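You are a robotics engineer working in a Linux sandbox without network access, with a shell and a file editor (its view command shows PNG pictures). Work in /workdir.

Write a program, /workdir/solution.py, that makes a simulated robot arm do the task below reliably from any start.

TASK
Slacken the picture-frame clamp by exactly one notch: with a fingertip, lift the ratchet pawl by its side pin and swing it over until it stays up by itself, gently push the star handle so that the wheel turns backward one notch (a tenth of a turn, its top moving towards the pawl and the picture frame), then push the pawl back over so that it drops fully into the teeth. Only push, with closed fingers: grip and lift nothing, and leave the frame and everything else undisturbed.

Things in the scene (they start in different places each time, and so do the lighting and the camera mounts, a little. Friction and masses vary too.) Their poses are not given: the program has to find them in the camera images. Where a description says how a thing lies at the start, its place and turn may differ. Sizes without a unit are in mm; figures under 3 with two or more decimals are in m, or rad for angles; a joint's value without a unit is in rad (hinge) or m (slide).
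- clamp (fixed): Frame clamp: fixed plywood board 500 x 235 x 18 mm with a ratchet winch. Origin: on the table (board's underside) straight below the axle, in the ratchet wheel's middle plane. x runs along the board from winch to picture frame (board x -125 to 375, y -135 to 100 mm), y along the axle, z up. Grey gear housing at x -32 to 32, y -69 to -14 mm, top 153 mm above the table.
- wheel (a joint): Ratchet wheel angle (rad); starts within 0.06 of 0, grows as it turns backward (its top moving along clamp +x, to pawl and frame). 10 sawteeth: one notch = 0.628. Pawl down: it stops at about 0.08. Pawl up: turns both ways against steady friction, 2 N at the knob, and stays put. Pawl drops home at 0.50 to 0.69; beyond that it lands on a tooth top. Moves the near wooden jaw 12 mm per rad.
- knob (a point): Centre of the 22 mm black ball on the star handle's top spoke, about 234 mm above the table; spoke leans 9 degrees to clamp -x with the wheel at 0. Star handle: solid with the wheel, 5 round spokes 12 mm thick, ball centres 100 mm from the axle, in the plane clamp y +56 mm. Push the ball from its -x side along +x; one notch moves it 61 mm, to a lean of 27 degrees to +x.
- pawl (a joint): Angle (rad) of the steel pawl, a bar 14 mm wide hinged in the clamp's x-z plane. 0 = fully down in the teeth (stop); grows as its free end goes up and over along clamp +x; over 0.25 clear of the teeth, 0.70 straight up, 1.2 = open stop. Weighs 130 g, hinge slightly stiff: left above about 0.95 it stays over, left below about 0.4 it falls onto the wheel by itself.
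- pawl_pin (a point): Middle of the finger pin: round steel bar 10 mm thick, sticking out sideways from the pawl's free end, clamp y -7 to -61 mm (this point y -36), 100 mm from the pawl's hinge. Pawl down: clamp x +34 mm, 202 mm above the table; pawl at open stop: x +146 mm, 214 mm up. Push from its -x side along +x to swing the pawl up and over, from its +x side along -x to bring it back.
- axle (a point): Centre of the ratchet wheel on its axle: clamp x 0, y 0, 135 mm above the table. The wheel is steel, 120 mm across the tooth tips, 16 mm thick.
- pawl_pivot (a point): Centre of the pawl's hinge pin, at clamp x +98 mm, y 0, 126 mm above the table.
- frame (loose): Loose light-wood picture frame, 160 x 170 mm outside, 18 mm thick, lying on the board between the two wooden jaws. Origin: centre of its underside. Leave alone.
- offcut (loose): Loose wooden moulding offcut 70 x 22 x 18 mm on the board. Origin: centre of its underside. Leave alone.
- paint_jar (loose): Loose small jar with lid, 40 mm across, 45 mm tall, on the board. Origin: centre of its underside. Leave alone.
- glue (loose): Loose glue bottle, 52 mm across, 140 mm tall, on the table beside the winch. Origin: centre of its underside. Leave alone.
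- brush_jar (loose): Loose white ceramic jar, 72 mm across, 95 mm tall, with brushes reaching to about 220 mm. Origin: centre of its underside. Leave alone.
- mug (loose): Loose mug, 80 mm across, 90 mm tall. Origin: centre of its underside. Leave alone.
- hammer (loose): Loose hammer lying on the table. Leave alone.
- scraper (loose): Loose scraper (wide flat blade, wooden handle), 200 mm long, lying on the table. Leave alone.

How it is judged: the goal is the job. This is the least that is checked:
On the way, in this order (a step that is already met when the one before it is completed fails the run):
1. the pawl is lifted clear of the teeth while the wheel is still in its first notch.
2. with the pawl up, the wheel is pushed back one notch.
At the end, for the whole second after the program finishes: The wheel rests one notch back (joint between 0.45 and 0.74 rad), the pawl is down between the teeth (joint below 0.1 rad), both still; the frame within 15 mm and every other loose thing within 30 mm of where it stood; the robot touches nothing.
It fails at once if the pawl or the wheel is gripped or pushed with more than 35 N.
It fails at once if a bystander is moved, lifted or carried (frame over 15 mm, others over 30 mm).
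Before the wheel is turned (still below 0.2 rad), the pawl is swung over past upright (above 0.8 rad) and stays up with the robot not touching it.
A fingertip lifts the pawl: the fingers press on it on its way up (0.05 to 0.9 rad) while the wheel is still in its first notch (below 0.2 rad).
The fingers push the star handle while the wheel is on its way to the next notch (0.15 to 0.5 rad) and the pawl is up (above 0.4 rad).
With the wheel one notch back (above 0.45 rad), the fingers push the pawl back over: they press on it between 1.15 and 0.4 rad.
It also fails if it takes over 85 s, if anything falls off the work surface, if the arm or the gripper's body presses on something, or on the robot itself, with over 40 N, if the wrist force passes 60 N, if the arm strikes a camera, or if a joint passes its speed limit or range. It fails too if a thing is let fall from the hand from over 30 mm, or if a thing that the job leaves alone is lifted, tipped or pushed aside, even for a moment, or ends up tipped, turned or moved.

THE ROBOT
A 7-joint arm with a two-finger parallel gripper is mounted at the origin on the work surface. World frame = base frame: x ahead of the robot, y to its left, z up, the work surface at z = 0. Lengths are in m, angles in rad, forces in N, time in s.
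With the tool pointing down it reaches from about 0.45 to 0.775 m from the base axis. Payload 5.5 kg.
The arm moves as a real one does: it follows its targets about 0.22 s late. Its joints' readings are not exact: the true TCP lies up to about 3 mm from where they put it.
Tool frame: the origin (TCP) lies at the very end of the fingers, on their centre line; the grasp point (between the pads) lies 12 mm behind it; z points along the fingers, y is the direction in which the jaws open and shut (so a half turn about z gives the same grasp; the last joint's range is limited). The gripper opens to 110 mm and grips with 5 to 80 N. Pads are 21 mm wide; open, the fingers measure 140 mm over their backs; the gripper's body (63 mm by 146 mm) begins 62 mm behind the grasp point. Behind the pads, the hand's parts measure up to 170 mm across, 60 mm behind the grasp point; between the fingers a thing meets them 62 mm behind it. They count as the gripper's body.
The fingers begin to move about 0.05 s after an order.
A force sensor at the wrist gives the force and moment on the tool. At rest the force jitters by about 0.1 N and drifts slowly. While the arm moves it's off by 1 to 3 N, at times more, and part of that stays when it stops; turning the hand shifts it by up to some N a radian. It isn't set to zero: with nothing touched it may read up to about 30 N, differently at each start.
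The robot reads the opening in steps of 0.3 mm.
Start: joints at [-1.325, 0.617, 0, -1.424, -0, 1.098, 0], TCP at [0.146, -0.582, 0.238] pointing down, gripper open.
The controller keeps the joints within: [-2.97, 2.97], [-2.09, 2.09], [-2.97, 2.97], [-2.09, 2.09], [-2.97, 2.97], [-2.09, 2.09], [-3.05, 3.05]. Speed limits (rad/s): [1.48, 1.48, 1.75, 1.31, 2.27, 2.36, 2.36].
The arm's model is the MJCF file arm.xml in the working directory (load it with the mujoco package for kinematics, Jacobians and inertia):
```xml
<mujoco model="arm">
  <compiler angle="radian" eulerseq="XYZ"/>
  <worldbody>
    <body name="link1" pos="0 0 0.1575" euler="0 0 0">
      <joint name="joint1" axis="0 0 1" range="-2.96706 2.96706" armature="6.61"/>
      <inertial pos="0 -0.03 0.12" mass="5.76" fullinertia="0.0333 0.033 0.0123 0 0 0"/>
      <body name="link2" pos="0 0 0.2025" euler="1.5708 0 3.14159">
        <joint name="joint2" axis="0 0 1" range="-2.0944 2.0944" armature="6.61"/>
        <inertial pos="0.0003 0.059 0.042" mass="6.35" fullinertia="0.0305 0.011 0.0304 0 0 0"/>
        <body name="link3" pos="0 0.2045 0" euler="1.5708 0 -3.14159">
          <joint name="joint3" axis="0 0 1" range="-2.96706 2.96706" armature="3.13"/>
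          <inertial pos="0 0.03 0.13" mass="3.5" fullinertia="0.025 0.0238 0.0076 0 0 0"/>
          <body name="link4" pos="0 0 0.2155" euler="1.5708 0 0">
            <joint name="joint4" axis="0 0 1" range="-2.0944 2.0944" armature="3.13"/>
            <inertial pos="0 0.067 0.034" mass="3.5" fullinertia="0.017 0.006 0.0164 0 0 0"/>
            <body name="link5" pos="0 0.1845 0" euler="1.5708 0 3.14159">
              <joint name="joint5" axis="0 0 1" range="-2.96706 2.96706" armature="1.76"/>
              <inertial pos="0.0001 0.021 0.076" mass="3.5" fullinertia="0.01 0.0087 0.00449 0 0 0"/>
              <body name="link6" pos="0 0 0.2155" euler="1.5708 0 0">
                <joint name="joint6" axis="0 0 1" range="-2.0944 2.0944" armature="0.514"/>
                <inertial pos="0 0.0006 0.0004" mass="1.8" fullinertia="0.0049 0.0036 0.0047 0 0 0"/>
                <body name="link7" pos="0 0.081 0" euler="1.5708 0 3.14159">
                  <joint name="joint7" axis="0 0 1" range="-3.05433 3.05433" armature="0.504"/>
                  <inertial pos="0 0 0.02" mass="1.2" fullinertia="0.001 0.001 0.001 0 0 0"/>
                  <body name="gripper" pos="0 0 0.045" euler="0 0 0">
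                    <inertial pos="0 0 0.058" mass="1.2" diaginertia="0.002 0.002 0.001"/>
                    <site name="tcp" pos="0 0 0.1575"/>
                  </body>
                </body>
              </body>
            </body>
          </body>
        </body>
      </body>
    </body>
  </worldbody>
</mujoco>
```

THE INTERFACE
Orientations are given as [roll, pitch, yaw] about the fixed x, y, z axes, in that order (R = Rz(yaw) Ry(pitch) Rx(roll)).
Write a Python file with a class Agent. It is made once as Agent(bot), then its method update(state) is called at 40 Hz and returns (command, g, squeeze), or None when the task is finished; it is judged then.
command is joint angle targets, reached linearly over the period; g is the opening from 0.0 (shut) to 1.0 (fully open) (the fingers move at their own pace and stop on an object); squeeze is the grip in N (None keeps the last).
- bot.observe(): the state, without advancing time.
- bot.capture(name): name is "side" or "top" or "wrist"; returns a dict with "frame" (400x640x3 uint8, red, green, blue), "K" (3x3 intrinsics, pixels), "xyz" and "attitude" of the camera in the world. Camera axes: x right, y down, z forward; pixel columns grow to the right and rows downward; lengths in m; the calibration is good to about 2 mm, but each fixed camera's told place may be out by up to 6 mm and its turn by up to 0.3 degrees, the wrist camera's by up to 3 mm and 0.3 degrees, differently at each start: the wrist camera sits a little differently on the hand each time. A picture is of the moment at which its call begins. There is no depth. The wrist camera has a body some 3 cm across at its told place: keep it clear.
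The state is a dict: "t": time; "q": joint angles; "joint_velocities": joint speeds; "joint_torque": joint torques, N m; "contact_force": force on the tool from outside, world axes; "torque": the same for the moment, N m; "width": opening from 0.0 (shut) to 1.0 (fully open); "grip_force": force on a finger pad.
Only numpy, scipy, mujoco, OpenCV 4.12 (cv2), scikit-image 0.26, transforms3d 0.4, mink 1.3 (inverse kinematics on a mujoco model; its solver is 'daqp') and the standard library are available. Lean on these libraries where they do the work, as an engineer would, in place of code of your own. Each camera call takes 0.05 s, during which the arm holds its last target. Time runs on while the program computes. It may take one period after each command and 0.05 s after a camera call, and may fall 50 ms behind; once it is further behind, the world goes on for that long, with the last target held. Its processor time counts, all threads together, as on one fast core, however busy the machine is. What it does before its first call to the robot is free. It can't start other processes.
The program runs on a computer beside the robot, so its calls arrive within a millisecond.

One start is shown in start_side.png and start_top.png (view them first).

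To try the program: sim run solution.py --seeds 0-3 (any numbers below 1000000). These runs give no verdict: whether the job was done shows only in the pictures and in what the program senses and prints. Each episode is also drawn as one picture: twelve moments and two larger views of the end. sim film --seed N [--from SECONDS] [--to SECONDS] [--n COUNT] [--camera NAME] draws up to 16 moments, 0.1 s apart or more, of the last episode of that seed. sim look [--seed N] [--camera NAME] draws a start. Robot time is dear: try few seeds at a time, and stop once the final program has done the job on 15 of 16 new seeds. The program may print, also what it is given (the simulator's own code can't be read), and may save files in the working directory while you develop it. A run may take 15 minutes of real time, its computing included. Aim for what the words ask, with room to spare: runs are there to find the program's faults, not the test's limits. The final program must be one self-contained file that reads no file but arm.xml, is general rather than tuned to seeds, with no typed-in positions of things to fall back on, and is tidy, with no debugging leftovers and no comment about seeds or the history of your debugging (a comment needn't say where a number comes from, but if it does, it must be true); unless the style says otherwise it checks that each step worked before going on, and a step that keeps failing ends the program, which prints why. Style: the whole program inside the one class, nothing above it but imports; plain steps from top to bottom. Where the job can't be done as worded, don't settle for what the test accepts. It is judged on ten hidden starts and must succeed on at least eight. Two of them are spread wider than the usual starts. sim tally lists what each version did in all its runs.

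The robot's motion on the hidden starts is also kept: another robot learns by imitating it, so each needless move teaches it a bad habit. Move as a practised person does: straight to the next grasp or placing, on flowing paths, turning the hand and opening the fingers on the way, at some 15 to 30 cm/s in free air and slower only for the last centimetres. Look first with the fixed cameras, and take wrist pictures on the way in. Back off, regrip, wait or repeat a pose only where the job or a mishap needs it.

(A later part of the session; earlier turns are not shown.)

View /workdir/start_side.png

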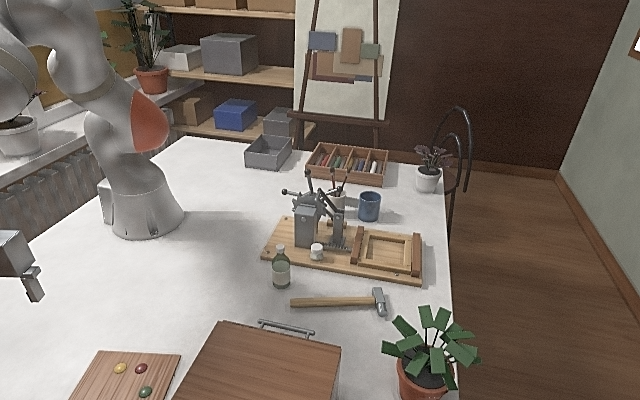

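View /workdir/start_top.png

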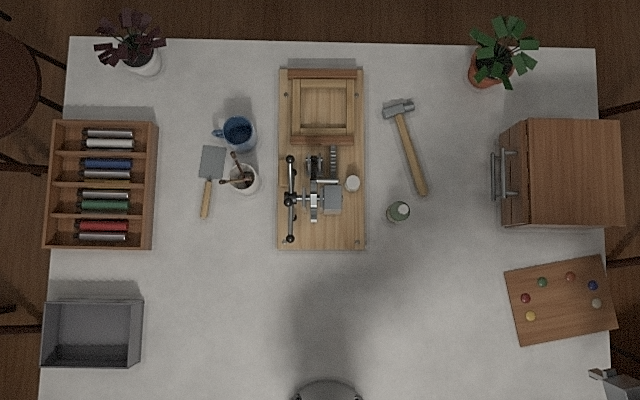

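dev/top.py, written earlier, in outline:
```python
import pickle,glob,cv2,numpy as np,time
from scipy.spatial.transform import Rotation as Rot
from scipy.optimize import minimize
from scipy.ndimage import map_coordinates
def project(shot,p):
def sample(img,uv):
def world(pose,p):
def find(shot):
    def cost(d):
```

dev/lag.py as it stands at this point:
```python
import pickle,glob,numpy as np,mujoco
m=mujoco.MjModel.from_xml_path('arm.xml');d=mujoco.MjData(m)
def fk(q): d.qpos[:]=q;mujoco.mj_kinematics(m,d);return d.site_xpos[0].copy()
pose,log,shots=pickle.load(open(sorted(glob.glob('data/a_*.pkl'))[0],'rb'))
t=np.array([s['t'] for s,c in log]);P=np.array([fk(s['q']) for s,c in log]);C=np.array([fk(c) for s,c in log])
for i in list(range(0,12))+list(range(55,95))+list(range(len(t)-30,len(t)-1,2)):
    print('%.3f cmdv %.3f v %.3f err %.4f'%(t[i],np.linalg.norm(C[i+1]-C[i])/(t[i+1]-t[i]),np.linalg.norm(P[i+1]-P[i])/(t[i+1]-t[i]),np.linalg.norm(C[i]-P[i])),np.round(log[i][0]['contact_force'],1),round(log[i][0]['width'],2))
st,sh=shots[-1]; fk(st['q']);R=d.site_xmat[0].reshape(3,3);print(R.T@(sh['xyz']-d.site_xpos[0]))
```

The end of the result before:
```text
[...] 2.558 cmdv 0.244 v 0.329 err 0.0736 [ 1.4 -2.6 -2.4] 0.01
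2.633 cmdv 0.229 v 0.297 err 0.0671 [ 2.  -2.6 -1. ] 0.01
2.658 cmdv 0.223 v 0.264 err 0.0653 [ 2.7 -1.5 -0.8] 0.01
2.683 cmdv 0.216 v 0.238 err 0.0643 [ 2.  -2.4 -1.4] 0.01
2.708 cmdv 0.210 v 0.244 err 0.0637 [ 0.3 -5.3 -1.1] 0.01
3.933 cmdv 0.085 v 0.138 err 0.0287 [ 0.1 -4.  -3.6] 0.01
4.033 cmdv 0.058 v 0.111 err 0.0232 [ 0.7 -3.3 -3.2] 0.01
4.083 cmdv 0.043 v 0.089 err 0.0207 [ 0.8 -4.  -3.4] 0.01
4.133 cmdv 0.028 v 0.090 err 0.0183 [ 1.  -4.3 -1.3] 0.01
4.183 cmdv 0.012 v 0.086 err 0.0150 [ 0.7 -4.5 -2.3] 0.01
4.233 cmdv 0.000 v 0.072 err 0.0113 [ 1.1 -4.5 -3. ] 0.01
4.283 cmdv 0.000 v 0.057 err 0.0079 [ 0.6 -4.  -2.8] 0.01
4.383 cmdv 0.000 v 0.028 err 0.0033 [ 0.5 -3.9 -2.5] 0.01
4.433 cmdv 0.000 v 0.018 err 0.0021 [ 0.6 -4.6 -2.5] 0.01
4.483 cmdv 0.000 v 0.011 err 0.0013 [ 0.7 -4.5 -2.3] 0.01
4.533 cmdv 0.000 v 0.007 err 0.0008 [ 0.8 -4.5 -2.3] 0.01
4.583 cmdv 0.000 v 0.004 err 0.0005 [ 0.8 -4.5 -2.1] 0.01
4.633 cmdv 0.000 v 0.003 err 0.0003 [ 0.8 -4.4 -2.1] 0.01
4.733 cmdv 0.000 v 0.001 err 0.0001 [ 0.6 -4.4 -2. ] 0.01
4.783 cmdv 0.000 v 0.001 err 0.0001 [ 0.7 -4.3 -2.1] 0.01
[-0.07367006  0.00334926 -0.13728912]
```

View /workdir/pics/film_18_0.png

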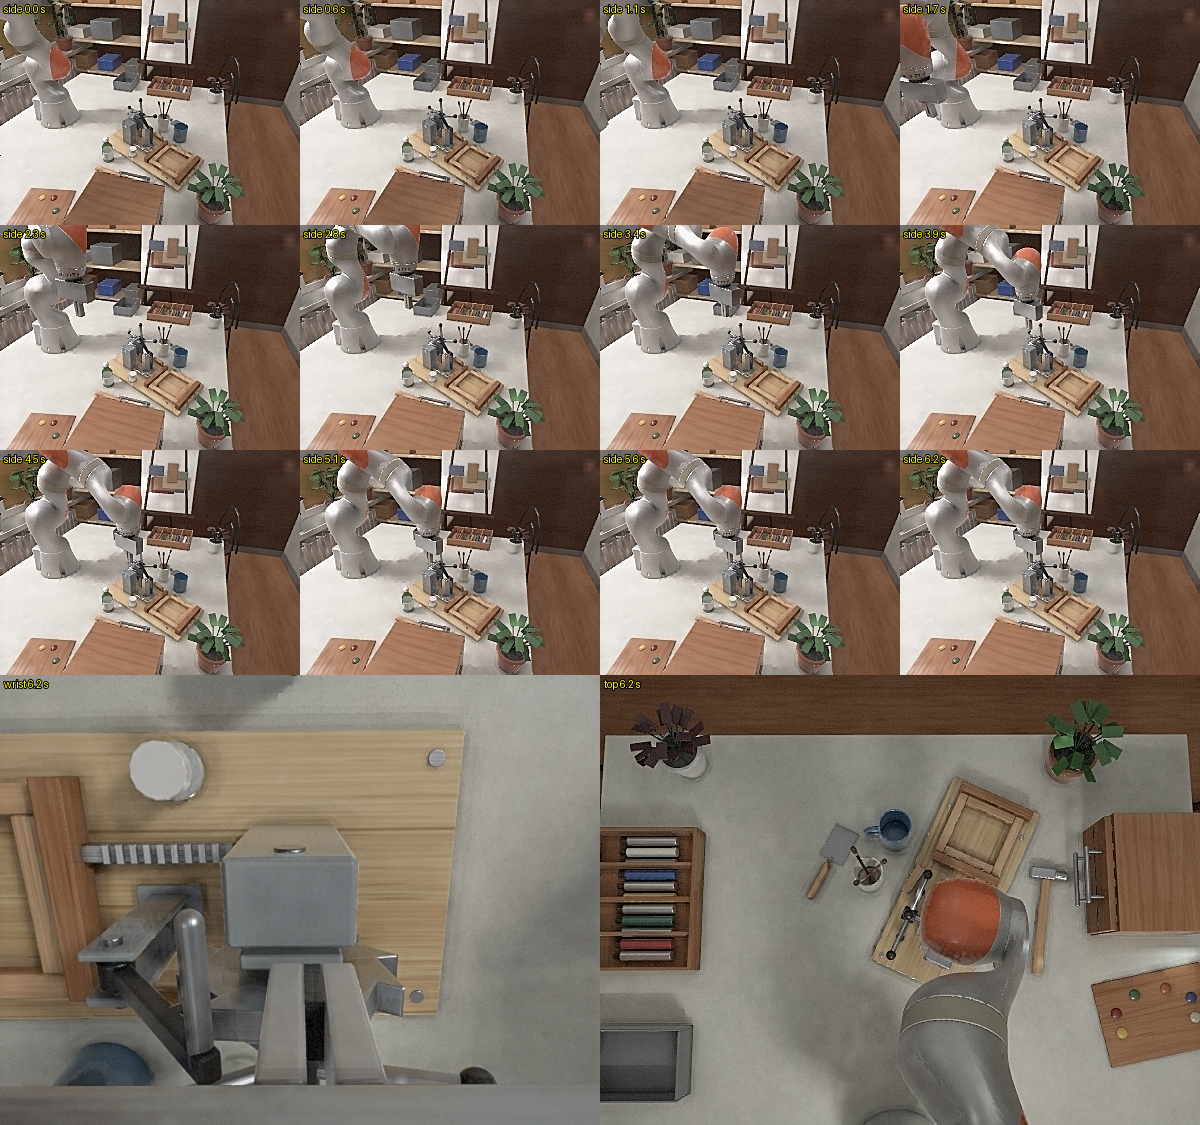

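```bash
cd /workdir; cat > dev/fing.py <<'E'
import pickle,glob,cv2,numpy as np,sys,mujoco
sys.path.insert(0,'dev');from top import *
m=mujoco.MjModel.from_xml_path('arm.xml');dd=mujoco.MjData(m)
T=[]
for f in sorted(glob.glob('data/g_*.pkl'))[:8]:
    d=pickle.load(open(f,'rb'));dd.qpos[:]=d['state']['q'];mujoco.mj_kinematics(m,dd);R=dd.site_xmat[0].reshape(3,3);p=dd.site_xpos[0]
    sh=d['wrist'];im=cv2.resize(sh['frame'][...,::-1],None,fx=3,fy=3,interpolation=cv2.INTER_CUBIC)
    for s in(-1,1):
        for L in ([[-.0105,s*.07,-.05],[-.0105,s*.07,0],[-.0105,s*.055,0],[.0105,s*.055,0],[.0105,s*.055,-.024]],):
            cv2.polylines(im,[np.round(project(sh,np.array(L)@R.T+p)*3+1).astype(np.int32)],False,(0,255,0))
    T.append(np.hstack([im[740:1160,120:620],im[740:1160,1360:1860]]))
cv2.imwrite('pics/w.png',np.vstack([np.hstack(T[i:i+2]) for i in (0,2,4,6)]))
E
python dev/fing.py
```

View /workdir/pics/w.png

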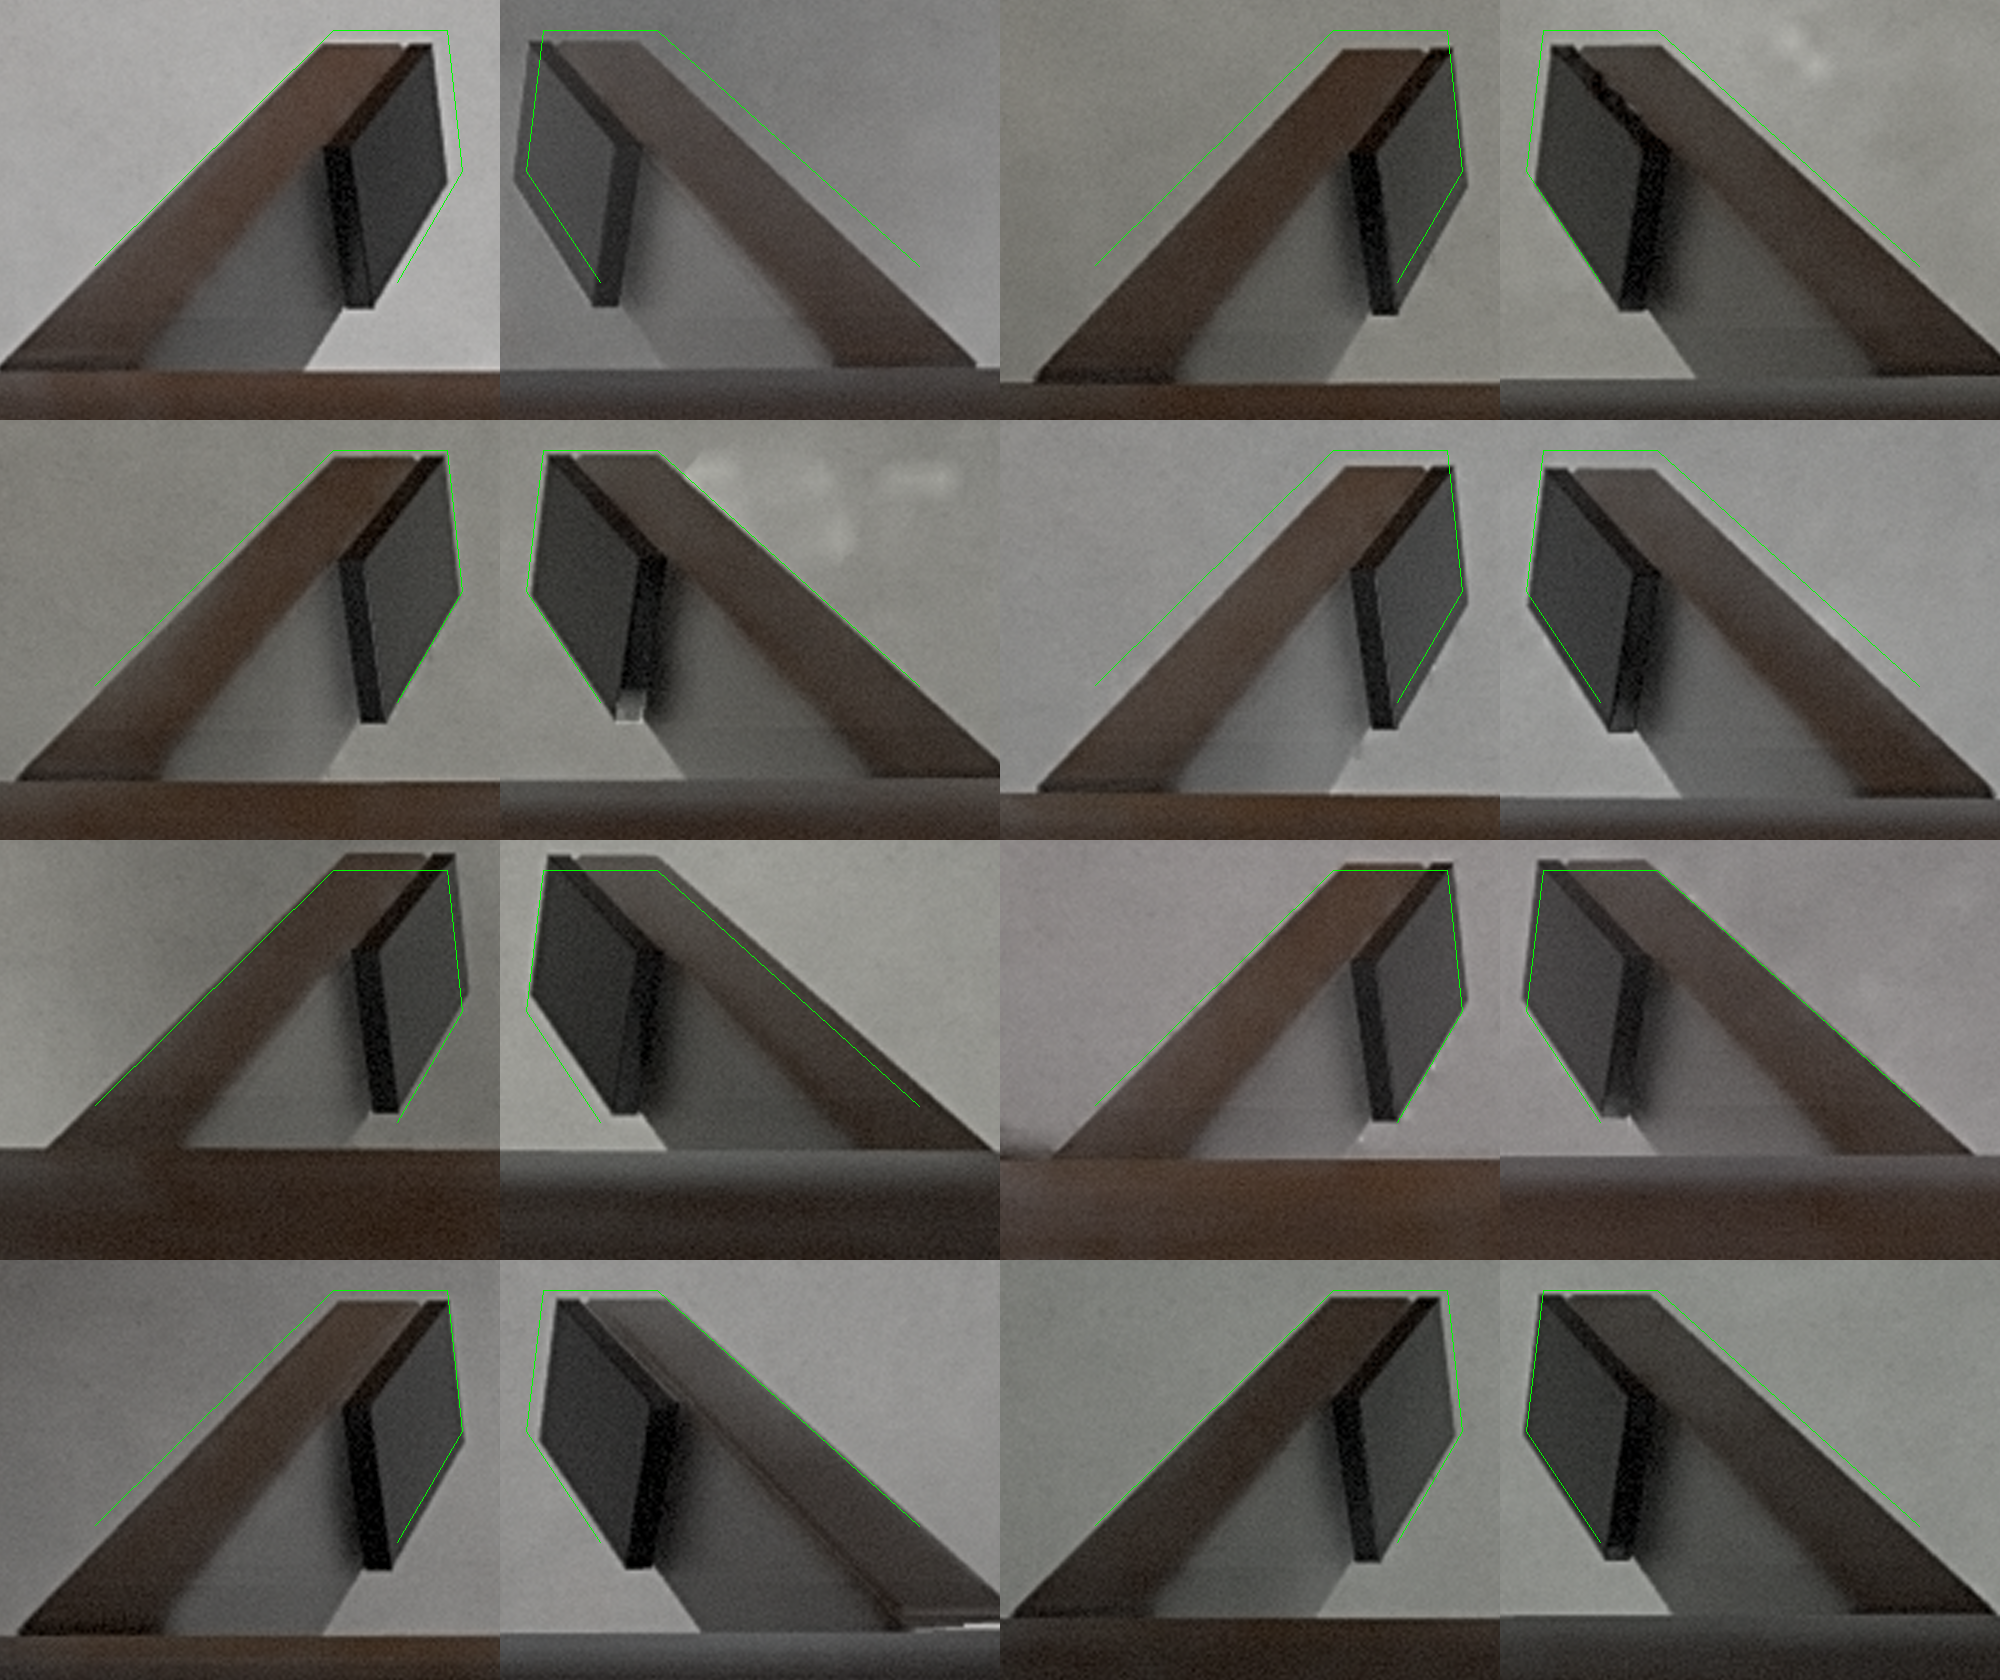

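```bash
cd /workdir; cat > solution.py <<'E'
import itertools

import cv2
import mink
import mujoco
import numpy as np
from scipy.interpolate import BSpline
from scipy.spatial.transform import Rotation


class Agent:
    """Slackens the frame clamp by one notch, pushing with the back of one closed finger.

    Paths are laid out in the clamp's frame. A waypoint is (x, y, z, tilt, turn): the TCP, the
    fingers' lean towards clamp +x, and the hand's turn away from its working attitude (jaws
    along clamp x, camera on the -y side). A leg is a list of waypoints, each with a speed limit.
    """

    # The two levers: hinge in the plane of the push, lean at joint value 0, radius of the end.
    PAWL = (np.array([0.098, -0.036, 0.126]), -0.70, 0.005)
    HANDLE = (np.array([0.0, 0.056, 0.135]), np.radians(-9), 0.011)
    LEVER_LENGTH = 0.100
    BOARD_LOW, BOARD_HIGH = np.array([-0.125, -0.135, 0.018]), np.array([0.375, 0.100, 0.018])
    HOUSING_LOW, HOUSING_HIGH = np.array([-0.032, -0.069, 0.153]), np.array([0.032, -0.014, 0.153])

    PAWL_OVER, PAWL_FALLS = 1.10, 0.25      # where the finger lets go of the pawl
    NOTCH, NOTCH_TOLERANCE = 0.615, 0.05    # wheel goal, inside the span where the pawl drops home
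    RUN_UP = 0.10                           # a stroke starts this angle short of its lever
    TRIES = 3

    FINGER_THICKNESS, FINGER_HALF_WIDTH, HALF_OPENING = 0.015, 0.0105, 0.055
    TIP_OVERLAP = 0.009                     # how far the fingertip reaches past what it pushes
    CLEAR_HEIGHT = 0.275                    # the fingertip clears the whole winch here
    HAND_IN_PICTURE = np.array([[0, 360], [255, 360], [280, 250], [376, 250], [401, 360],
                                [640, 360], [640, 400], [0, 400]], np.int32)

    PERIOD = 0.025
    FREE_SPEED, PUSH_SPEED, TOUCH_SPEED, ACCELERATION = 0.27, 0.08, 0.04, 0.6
    FORCE_LIMIT = 18.0
    MIN_MATCH = 0.3

    class Failure(Exception):
        """A step that cannot be completed."""

    def __init__(self, bot):
        self.model = mujoco.MjModel.from_xml_path("arm.xml")
        self.measured = mink.Configuration(self.model)
        self.commanded = mink.Configuration(self.model)
        self.hand_task = mink.FrameTask("tcp", "site", position_cost=1.0, orientation_cost=0.3)
        self.elbow_task = mink.PostureTask(self.model, cost=[0, 0, 0.02, 0, 0, 0, 0])
        self.elbow_task.set_target(np.zeros(7))
        self.limits = [mink.ConfigurationLimit(self.model, min_distance_from_limits=0.03)]
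        self.camera_shift = np.zeros(3)
        self.bot = bot
        self.steps = self.job()

    def update(self, state):
        self.state = state
        self.measured.update(state["q"])
        try:
            return next(self.steps, None)
        except self.Failure as why:
            print("Stopped:", why)
            return None

    # ---------------------------------------------------------------- the job

    def job(self):
        # 1. Find the clamp from above, and the wrist camera's true place from the open fingers.
        self.calibrate_wrist_camera()
        self.clamp = self.find_board()
        self.start_from_present_pose()

        # 2. Swing in over the winch, locate it exactly on the way down, and push the pawl over.
        lift = self.stroke(self.PAWL, 0.0, self.PAWL_OVER)
        self.plan(self.swing_in(lift), lift)
        yield from self.move(until=lambda tip: tip[1] > -0.06 and tip[2] < 0.30)
        wheel = self.locate_winch()
        yield from self.move()

        # 3. Sweep round behind the knob, checking on the way that the pawl stays up by itself.
        for tries_left in reversed(range(self.TRIES)):
            push = self.stroke(self.HANDLE, wheel, self.NOTCH)
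            let_go = self.target[0]
            self.plan(self.sweep_round(push), push)
            yield from self.move(until=lambda tip: tip[0] < let_go - 0.025)
            pawl = self.measure_pawl()
            if pawl > 0.97:
                break
            self.require(tries_left, f"the pawl does not stay up (at {pawl:.2f} rad)")
            yield from self.push_again(self.PAWL, pawl, self.PAWL_OVER)

        # 4. Push the star handle back one notch.
        yield from self.move()
        for tries_left in reversed(range(self.TRIES)):
            wheel = self.measure_wheel()
            if abs(wheel - self.NOTCH) < self.NOTCH_TOLERANCE:
                break
            self.require(tries_left, f"the wheel is not one notch back (at {wheel:.2f} rad)")
            yield from self.push_again(self.HANDLE, wheel, self.NOTCH)

        # 5. Push the pawl back over, lift the hand away and check that the pawl is home.
        pawl = 1.2
        for tries_left in reversed(range(self.TRIES)):
            drop = self.stroke(self.PAWL, pawl, self.PAWL_FALLS)
            self.plan(self.hop_over(drop), drop)
            yield from self.move()
            self.plan(self.lift_away())
            yield from self.move()
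            pawl = self.measure_pawl()
            if pawl < 0.1:
                break
            self.require(pawl > self.PAWL_FALLS + 0.05, f"the pawl rests on a tooth (at {pawl:.2f} rad)")
            self.require(tries_left, f"the pawl does not drop (at {pawl:.2f} rad)")
        print(f"Done: wheel at {wheel:.2f} rad, pawl at {pawl:.2f} rad.")

    def push_again(self, lever, start, end):
        stroke = self.stroke(lever, start, end)
        self.plan(self.hop_over(stroke), stroke)
        yield from self.move()

    def require(self, condition, complaint):
        if not condition:
            raise self.Failure(complaint)

    # ---------------------------------------------------------------- paths

    def lever_end(self, lever, angle):
        hinge, lean, _ = lever
        lean = lean + np.asarray(angle)
        return hinge + self.LEVER_LENGTH * np.stack([np.sin(lean), 0 * lean, np.cos(lean)], -1)

    def stroke(self, lever, start, end):
        """Leg that follows a lever's arc, so that the finger hardly slides on it."""
        side = np.sign(end - start)
        angles = np.linspace(start - side * self.RUN_UP, end, 60)
        ends = self.lever_end(lever, angles)
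        stand_off = side * (lever[2] + self.FINGER_THICKNESS)
        # The hand leans only where the arm would otherwise be too folded or too stretched.
        reach = np.linalg.norm(self.to_world(self.clamp, ends - [stand_off, 0, 0])[:, :2], axis=1)
        tilt = np.interp(reach, [0.28, 0.45, 0.71, 0.91], [-0.48, 0.0, 0.0, 0.5])
        face = np.column_stack([np.cos(tilt), 0 * tilt, np.sin(tilt)])
        along = np.column_stack([np.sin(tilt), 0 * tilt, -np.cos(tilt)])
        tips = ends - stand_off * face + self.TIP_OVERLAP * along
        speed = np.interp(side * (angles - start), [0.05, 0.35], [self.TOUCH_SPEED, self.PUSH_SPEED])
        return np.column_stack([tips, tilt, 0 * tilt, speed])

    def curve(self, *guides):
        """Free-air leg: a spline from the present target, along the guides, to the last one."""
        points = np.array([self.target, *guides])
        knots = np.r_[0, 0, 0, np.linspace(0, 1, len(points) - 2), 1, 1, 1]
        path = BSpline(knots, points, 3)(np.linspace(0, 1, 200))
        return np.column_stack([path, np.full(len(path), self.FREE_SPEED)])

    @staticmethod
    def shifted(waypoint, dx=0.0, dy=0.0, z=None):
        return np.r_[waypoint[0] + dx, waypoint[1] + dy, waypoint[2] if z is None else z, waypoint[3:5]]

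    def swing_in(self, stroke):
        """From the start to the pin, coming down where the camera sees both sides of the handle."""
        entry = stroke[0, :5]
        beside = self.shifted(entry, -0.012, -0.08, z=0.345)
        return self.curve(self.shifted(0.6 * self.target + 0.4 * beside, z=0.345), beside,
                          self.shifted(entry, -0.012, z=0.31), self.shifted(entry, -0.012), entry)

    def sweep_round(self, stroke):
        """From the pin back past the knob and in behind it."""
        entry = stroke[0, :5]
        across = self.target[1] - entry[1]
        return self.curve(self.shifted(self.target, -0.05, z=entry[2]), self.shifted(entry, -0.015, across / 1.3),
                          self.shifted(entry, -0.02), entry)

    def hop_over(self, stroke):
        """Off the lever last pushed, over the winch and down to the start of a stroke."""
        entry = stroke[0, :5]
        behind = -0.012 * np.sign(stroke[-1, 0] - entry[0])
        return self.curve(self.shifted(self.target, self.back_off),
                          self.shifted(self.target, self.back_off, z=self.CLEAR_HEIGHT),
                          self.shifted(entry, behind, z=self.CLEAR_HEIGHT), self.shifted(entry, behind), entry)

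    def lift_away(self):
        return self.curve(*(self.shifted(self.target, self.back_off, z=z)
                            for z in np.linspace(self.target[2] + 0.01, self.CLEAR_HEIGHT, 3)))

    # ---------------------------------------------------------------- motion

    @staticmethod
    def to_world(pose, points):
        """Clamp frame to world; a pose is (x, y, z, yaw)."""
        return points @ Rotation.from_euler("z", pose[3]).as_matrix().T + pose[:3]

    @staticmethod
    def to_clamp(pose, points):
        return (points - pose[:3]) @ Rotation.from_euler("z", pose[3]).as_matrix()

    def hand(self):
        """Measured TCP position and tool rotation in the world."""
        pose = self.measured.get_transform_frame_to_world("tcp", "site")
        return pose.translation(), pose.rotation().as_matrix()

    def start_from_present_pose(self):
        position, rotation = self.hand()
        turn = np.arctan2(rotation[1, 1], rotation[0, 1]) - self.clamp[3]
        self.target = np.r_[self.to_clamp(self.clamp, position), 0.0, (turn + np.pi) % (2 * np.pi) - np.pi]
        self.eased_clamp = self.clamp.copy()
        self.commanded.update(self.state["q"])

    def plan(self, *legs):
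        """Times a route from rest to rest within the speed and acceleration limits."""
        route = np.vstack([legs[0]] + [leg[1:] for leg in legs[1:]])
        steps = np.diff(route[:, :3], axis=0)
        length = np.linalg.norm(steps, axis=1) + 1e-9
        bend = np.linalg.norm(np.diff(steps / length[:, None], axis=0), axis=1) / length[1:]
        bend_limit = np.maximum(np.sqrt(self.ACCELERATION / (bend + 1e-9)), self.TOUCH_SPEED)
        limit = np.r_[0.0, np.minimum(route[1:-1, 5], bend_limit), 0.0]
        distance = np.r_[0.0, np.cumsum(length)]
        speed = np.sqrt((limit ** 2 + 2 * self.ACCELERATION * abs(distance[:, None] - distance)).min(axis=1))
        self.route = route[:, :5]
        self.times = self.state["t"] + np.r_[0.0, np.cumsum(2 * length / (speed[1:] + speed[:-1]))]
        self.free_force = np.array(self.state["contact_force"])

    def move(self, until=None):
        """Follows the route until the fingertip meets a condition or has arrived at its end."""
        while True:
            tip = self.to_clamp(self.clamp, self.hand()[0])
            overdue = self.state["t"] - self.times[-1]
            if until is not None and until(tip):
                return
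            if overdue > 0.6 or (overdue > 0 and np.linalg.norm(tip - self.route[-1, :3]) < 0.001):
                self.back_off = 0.012 * np.sign(self.route[-2, 0] - self.route[-1, 0])
                return
            force = np.linalg.norm(self.state["contact_force"] - self.free_force)
            if force > self.FORCE_LIMIT:
                for time in min(self.state["t"], self.times[-1]) - np.linspace(0.25, 0.7, 30):
                    yield self.command(time)
                raise self.Failure(f"the hand met a resistance of {force:.0f} N")
            yield self.command(self.state["t"] + self.PERIOD)

    def command(self, time):
        """Joint targets for the route's waypoint at a time, with the fingers shut."""
        self.target = np.array([np.interp(time, self.times, column) for column in self.route.T])
        self.eased_clamp += 0.2 * (self.clamp - self.eased_clamp)
        tilt, turn = self.target[3:]
        attitude = (Rotation.from_euler("ZY", [self.eased_clamp[3], -tilt])
                    * Rotation.from_euler("ZY", [turn - np.pi / 2, np.pi]))
        self.hand_task.set_target(mink.SE3.from_rotation_and_translation(
            mink.SO3.from_matrix(attitude.as_matrix()), self.to_world(self.eased_clamp, self.target[:3])))
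        for _ in range(3):
            step = mink.solve_ik(self.commanded, [self.hand_task, self.elbow_task], 1.0, "daqp",
                                 damping=1e-6, limits=self.limits)
            self.commanded.integrate_inplace(step, 1.0)
        return self.commanded.q.copy(), 0.0, 20.0

    # ---------------------------------------------------------------- measurements

    def calibrate_wrist_camera(self):
        """Fits the outline of the open fingers to learn how far the camera is off its told place."""
        position, rotation = self.hand()
        view = self.look("wrist", position, rotation, hand_shut=False)
        near, pad = -self.FINGER_HALF_WIDTH, self.HALF_OPENING * self.state["width"]
        back = pad + self.FINGER_THICKNESS
        corners = np.array([[near, back, -0.02], [near, back, 0], [near, pad, 0],
                            [-near, pad, 0], [-near, pad, -0.02]])
        outline = np.concatenate([self.rod_outline(view, finger[i], finger[i + 1], 0.0)
                                  for finger in (corners, corners * [1, -1, 1]) for i in range(4)])
        shift, match = self.search(lambda s: self.match(view, outline - s[:, None, None]),
                                   centre=[0, 0, 0], span=[0.0045] * 3, counts=[7, 7, 5])
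        self.require(match > self.MIN_MATCH, "the wrist camera does not see the open fingers")
        self.camera_shift = view["axes"].T @ shift

    def find_board(self):
        """The clamp's pose from the top camera: the board is a wood-coloured rectangle."""
        view = self.look("top", np.zeros(3), np.eye(3))
        warmth = view["colour"][..., 0] - view["colour"][..., 2]
        wood = np.clip((warmth - 0.15) / 0.2, 0, 1)
        low, high = self.BOARD_LOW, self.BOARD_HIGH

        # On a map of the board's plane, try every place and turn: wood inside, none around.
        cell, count = 0.007, 170
        corner = np.array([0.1, -0.6, high[2]])
        columns, rows = np.meshgrid(np.arange(count), np.arange(count))
        plan = self.sample(view, wood, corner + cell * np.dstack([columns, rows, 0 * rows]))
        inner = np.round((high - low)[:2] / cell).astype(int)
        outer = inner + 8
        candidates = []
        for degrees in range(-90, 90, 3):
            turn = cv2.getRotationMatrix2D((count / 2, count / 2), degrees, 1)
            turned = cv2.warpAffine(plan, turn, (count, count), borderValue=1)
            inside, whole = (cv2.boxFilter(turned, -1, tuple(size), normalize=False) for size in (inner, outer))
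            _, fit, _, place = cv2.minMaxLoc(inside / inner.prod() - (whole - inside) / (outer.prod() - inner.prod()))
            candidates.append((fit, np.radians(degrees), *cv2.invertAffineTransform(turn) @ [*place, 1]))
        fit, yaw, column, row = max(candidates)
        self.require(fit > 0.35, "the top camera does not see the clamp's board")
        middle = corner + cell * np.array([column, row, 0])

        # The winch is at the end where the grey housing hides the wood.
        poses = [np.r_[self.to_world(np.r_[middle, a], -(low + high) / 2), a] for a in (yaw, yaw + np.pi)]
        housing = np.linspace(self.HOUSING_LOW, self.HOUSING_HIGH, 20)
        pose = min(poses, key=lambda p: self.sample(view, wood, self.to_world(p, housing)[None]).mean())

        # Refine on the three edges that the jaws do not cover.
        corners = np.array([[high[0], low[1], low[2]], low, [low[0], high[1], low[2]], high])
        edges = np.concatenate([np.linspace(corners[i], corners[i + 1], 50) for i in range(3)])
        outward = 0.003 * np.repeat([[0, -1, 0], [-1, 0, 0], [0, 1, 0]], 50, axis=0)

        def edge_step(tries):
            inside, outside = (self.sample(view, warmth, np.array([self.to_world(p, points) for p in tries]))
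                               for points in (edges - outward, edges + outward))
            return (inside - outside).mean(axis=1)

        return self.search(edge_step, pose, span=[0.008, 0.008, 0, 0.03], counts=[3, 3, 1, 5])[0]

    def locate_winch(self):
        """Corrects the clamp's place from the housing and the star handle; returns the wheel angle."""
        view = self.look_at_clamp()
        low, high = self.HOUSING_LOW, self.HOUSING_HIGH
        corners = np.array([low, [low[0], high[1], low[2]], high, [high[0], low[1], low[2]]])
        housing = np.concatenate([self.rod_outline(view, corners[i - 1], corners[i], 0.0) for i in range(4)])

        def fit(tries):
            shifts = tries[:, None, None, :3]
            angles, which = np.unique(tries[:, 3], return_inverse=True)
            handle = self.handle_outline(view, angles, spokes=[-1, 1])[which]
            return (2 * self.match(view, handle + shifts) + self.match(view, housing + shifts)) / 3

        best, match = self.search(fit, centre=[0, 0, 0, 0], span=[0.018, 0.018, 0.004, 0.04], counts=[13, 13, 1, 3])
        self.require(match > self.MIN_MATCH, "the wrist camera does not see the winch")
        self.clamp = np.r_[self.to_world(self.clamp, best[:3]), self.clamp[3]]
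        return best[3]

    def measure_wheel(self):
        view = self.look_at_clamp()
        best, match = self.search(lambda a: self.match(view, self.handle_outline(view, a[:, 0], spokes=[-1, 0, 1])),
                                  centre=[0.5], span=[0.6], counts=[121])
        self.require(match > self.MIN_MATCH, "the wrist camera does not see the star handle")
        return best[0]

    def measure_pawl(self):
        view = self.look_at_clamp()
        best, match = self.search(lambda a: self.match(view, self.pawl_outline(view, a[:, 0])),
                                  centre=[0.6], span=[0.65], counts=[131])
        self.require(match > self.MIN_MATCH, "the wrist camera does not see the pawl")
        return best[0]

    # ---------------------------------------------------------------- outline fitting

    def look_at_clamp(self):
        return self.look("wrist", self.clamp[:3], Rotation.from_euler("z", self.clamp[3]).as_matrix(), hand_shut=True)

    def look(self, camera, origin, rotation, hand_shut=False):
        """Takes a picture; the camera's pose is given in the frame at origin, rotation."""
        shot = self.bot.capture(camera)
        axes = Rotation.from_euler("xyz", shot["attitude"]).as_matrix()
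        eye = shot["xyz"] + axes @ self.camera_shift if camera == "wrist" else shot["xyz"]
        colour = np.log(cv2.GaussianBlur(shot["frame"].astype(np.float32), (0, 0), 1.0) + 10)
        unhidden = np.ones(colour.shape[:2], np.float32)
        if hand_shut:
            cv2.fillPoly(unhidden, [self.HAND_IN_PICTURE], 0)
        return {"colour": colour, "unhidden": unhidden, "K": np.asarray(shot["K"]),
                "eye": (eye - origin) @ rotation, "axes": rotation.T @ axes}

    @staticmethod
    def sample(view, image, points):
        """Image values at an (n, m) array of 3-D points; zero outside the picture."""
        pixels = ((points - view["eye"]) @ (view["axes"] @ view["K"].T)).astype(np.float32)
        return cv2.remap(image, pixels[..., :2] / pixels[..., 2:], None, cv2.INTER_LINEAR)

    def match(self, view, outlines):
        """How clearly each of n outlines shows, from 0 to 1: colour contrast across it."""
        sides = outlines[:, :, 0], outlines[:, :, 1]
        inside, outside = (self.sample(view, view["colour"], side) for side in sides)
        seen = np.minimum(*(self.sample(view, view["unhidden"], side) for side in sides)) > 0.99
        contrast = np.linalg.norm(inside - outside, axis=-1)
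        return (seen * contrast / (contrast + 0.3)).sum(axis=1) / np.maximum(seen.sum(axis=1), 0.6 * seen.shape[1])

    @staticmethod
    def search(score, centre, span, counts):
        """Maximises a score over a grid, then over ever finer grids round the best point."""
        span, counts = np.array(span), np.array(counts)
        axes = [np.linspace(-s, s, n) if n > 1 else [0.0] for s, n in zip(span, counts)]
        offsets = np.array(list(itertools.product(*axes)))
        step = 2 * span / np.maximum(counts - 1, 2)
        best = np.array(centre, float)
        for _ in range(7):
            scores = score(best + offsets)
            best = best + offsets[scores.argmax()]
            step = 0.6 * step
            offsets = np.array(list(itertools.product(*({-s, 0.0, s} for s in step))))
        return best, scores.max()

    @staticmethod
    def straddle(view, points, normals):
        """An outline: a pair of points just inside and outside each rim point."""
        gap = 1.5 * np.linalg.norm(points - view["eye"], axis=-1, keepdims=True) / view["K"][0, 0]
        return np.stack([points - gap * normals, points + gap * normals], axis=-2)

    def rod_outline(self, view, start, end, radius):
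        """Both flanks of a round rod; with radius 0, a single sharp edge."""
        normal = np.cross(end - start, start - view["eye"])[..., None, :]
        normal = normal / np.linalg.norm(normal, axis=-1, keepdims=True)
        axis = start[..., None, :] + np.linspace(0.1, 0.9, 8)[:, None] * (end - start)[..., None, :]
        return np.concatenate([self.straddle(view, axis + side * radius * normal, side * normal)
                               for side in ([1, -1] if radius else [1])], axis=-3)

    def ball_outline(self, view, centre, radius):
        ray = centre - view["eye"]
        right = np.cross(ray, [0, 1, 0])
        up = np.cross(ray, right)
        right, up = (v[..., None, :] / np.linalg.norm(v, axis=-1)[..., None, None] for v in (right, up))
        around = np.linspace(0, 2 * np.pi, 20, endpoint=False)[:, None]
        normals = np.cos(around) * right + np.sin(around) * up
        return self.straddle(view, centre[..., None, :] + radius * normals, normals)

    def handle_outline(self, view, angles, spokes):
        """Balls and outer halves of some spokes (0 is the knob's), for each wheel angle."""
        hub, _, ball_radius = self.HANDLE
        parts = []
        for spoke in spokes:
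            balls = self.lever_end(self.HANDLE, angles + spoke * 2 * np.pi / 5)
            parts.append(self.ball_outline(view, balls, ball_radius))
            parts.append(self.rod_outline(view, hub + 0.55 * (balls - hub), hub + 0.9 * (balls - hub), 0.006))
        return np.concatenate(parts, axis=1)

    def pawl_outline(self, view, angles):
        """The pin, in two halves, and the outer part of the bar, for each pawl angle."""
        hinge, _, pin_radius = self.PAWL
        pins = self.lever_end(self.PAWL, angles)
        half_pin, to_bar = np.array([0, 0.025, 0]), np.array([0, -hinge[1], 0])
        return np.concatenate([self.rod_outline(view, pins, pins + half_pin, pin_radius),
                               self.rod_outline(view, pins, pins - half_pin, pin_radius),
                               self.rod_outline(view, 0.7 * hinge + 0.3 * pins + to_bar, pins + to_bar, 0.007)], axis=1)
E
cat > dev/off.py <<'E'
import sys,pickle,glob,time,numpy as np,cv2
sys.path.insert(0,'.');from solution import Agent
class Bot:
    def capture(s,n): return s.d[n]
class A(Agent):
    def search(s,*a,**k):
        r=Agent.search(*a,**k); s.last=r; return r
b=Bot()
for f in sorted(glob.glob('data/g_*.pkl')):
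    b.d=pickle.load(open(f,'rb'));a=A(b);a.state=b.d['state'];a.measured.update(a.state['q'])
    t=time.process_time();a.calibrate_wrist_camera();t1=time.process_time();l=a.last;p=a.find_board()
    print(np.round(l[0]*1e3,1),round(l[1],2),np.round(p,3),round(t1-t,3),round(time.process_time()-t1,3))
for f in sorted(glob.glob('data/a_*.pkl')):
    pose,log,shots=pickle.load(open(f,'rb'))
    for st,sh in shots[3:7]:
        a=A(b);a.clamp=pose;b.d={'wrist':sh};t=time.process_time()
        try:a.locate_winch()
        except Exception as e:print(e)
        print(round(sh['xyz'][2],3),np.round(a.last[0]*1e3,1),round(a.last[1],2),round(time.process_time()-t,3),end=' ')
        try:a.measure_pawl()
        except Exception as e:print(e)
        print(a.last)
E
OMP_NUM_THREADS=1 python dev/off.py
```

```text
[-1.6 -1.9  0.6] 0.74 [0.509 0.115 0.    0.267] 0.113 0.116
[-2.1  1.   1.2] 0.78 [ 0.55  -0.075 -0.    -0.434] 0.157 0.107
[-0.2  0.2  1.6] 0.78 [0.526 0.    0.    0.113] 0.071 0.109
[-2.7  0.5 -0.1] 0.78 [ 0.576 -0.067  0.    -0.08 ] 0.181 0.119
[ 1.6  0.7 -1.1] 0.76 [0.47  0.008 0.    0.044] 0.139 0.082
[ 0.1  0.2 -2.1] 0.76 [ 0.467  0.008  0.    -0.385] 0.149 0.089
[-0.6  1.   2.2] 0.77 [ 0.584 -0.004  0.    -0.489] 0.123 0.078
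[-0.5 -0.6  1. ] 0.79 [0.525 0.147 0.    0.074] 0.09 0.065
[-0.4  1.3  1. ] 0.76 [ 0.611 -0.057  0.    -0.134] 0.098 0.069
[-1.2 -1.   0.9] 0.79 [ 0.614  0.055  0.    -0.084] 0.092 0.079
[-2.2 -1.8 -1.1] 0.79 [ 0.529 -0.041  0.    -0.285] 0.102 0.086
[-2.9  1.  -0.5] 0.79 [ 0.439 -0.045  0.     0.028] 0.113 0.086
[ 0.5 -0.2  2. ] 0.79 [ 0.549  0.109  0.    -0.004] 0.209 0.1
[-0.5  1.5  1.5] 0.75 [ 1.391 -0.304  0.    -1.339] 0.173 0.097
[-1.8  0.7  0.6] 0.76 [ 1.391 -0.304  0.    -1.339] 0.172 0.086
[ 0.  -2.7  2. ] 0.77 [ 1.391 -0.304  0.    -1.339] 0.164 0.104
0.515 [ 3.2 -4.2 -2.1 13.3] 0.58 0.133 (array([-0.00190656]), np.float64(0.5947109858194987))
0.479 [  3.2  -7.6   0.4 -13.5] 0.65 0.04 (array([0.0036]), np.float64(0.545763373374939))
0.427 [  3.1  -7.8   0.9 -12.7] 0.63 0.047 (array([0.00322944]), np.float64(0.5274952252705892))
0.376 [  3.6  -6.6   0.1 -20.1] 0.61 0.039 (array([-0.00082944]), np.float64(0.5672104358673096))
0.515 [-2.6 -4.2 -1.5 38.2] 0.59 0.29 (array([0.00953344]), np.float64(0.5699794689814249))
0.478 [-2.3 -6.5  1.4 29.1] 0.62 0.04 (array([0.0016416]), np.float64(0.535896380742391))
0.427 [-2.6 -6.2  1.4 27.7] 0.59 0.036 (array([0.006]), np.float64(0.5002667109171549))
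0.376 [-2.4 -6.3  2.  26.1] 0.57 0.042 (array([-0.00271104]), np.float64(0.5230758587519327))
```

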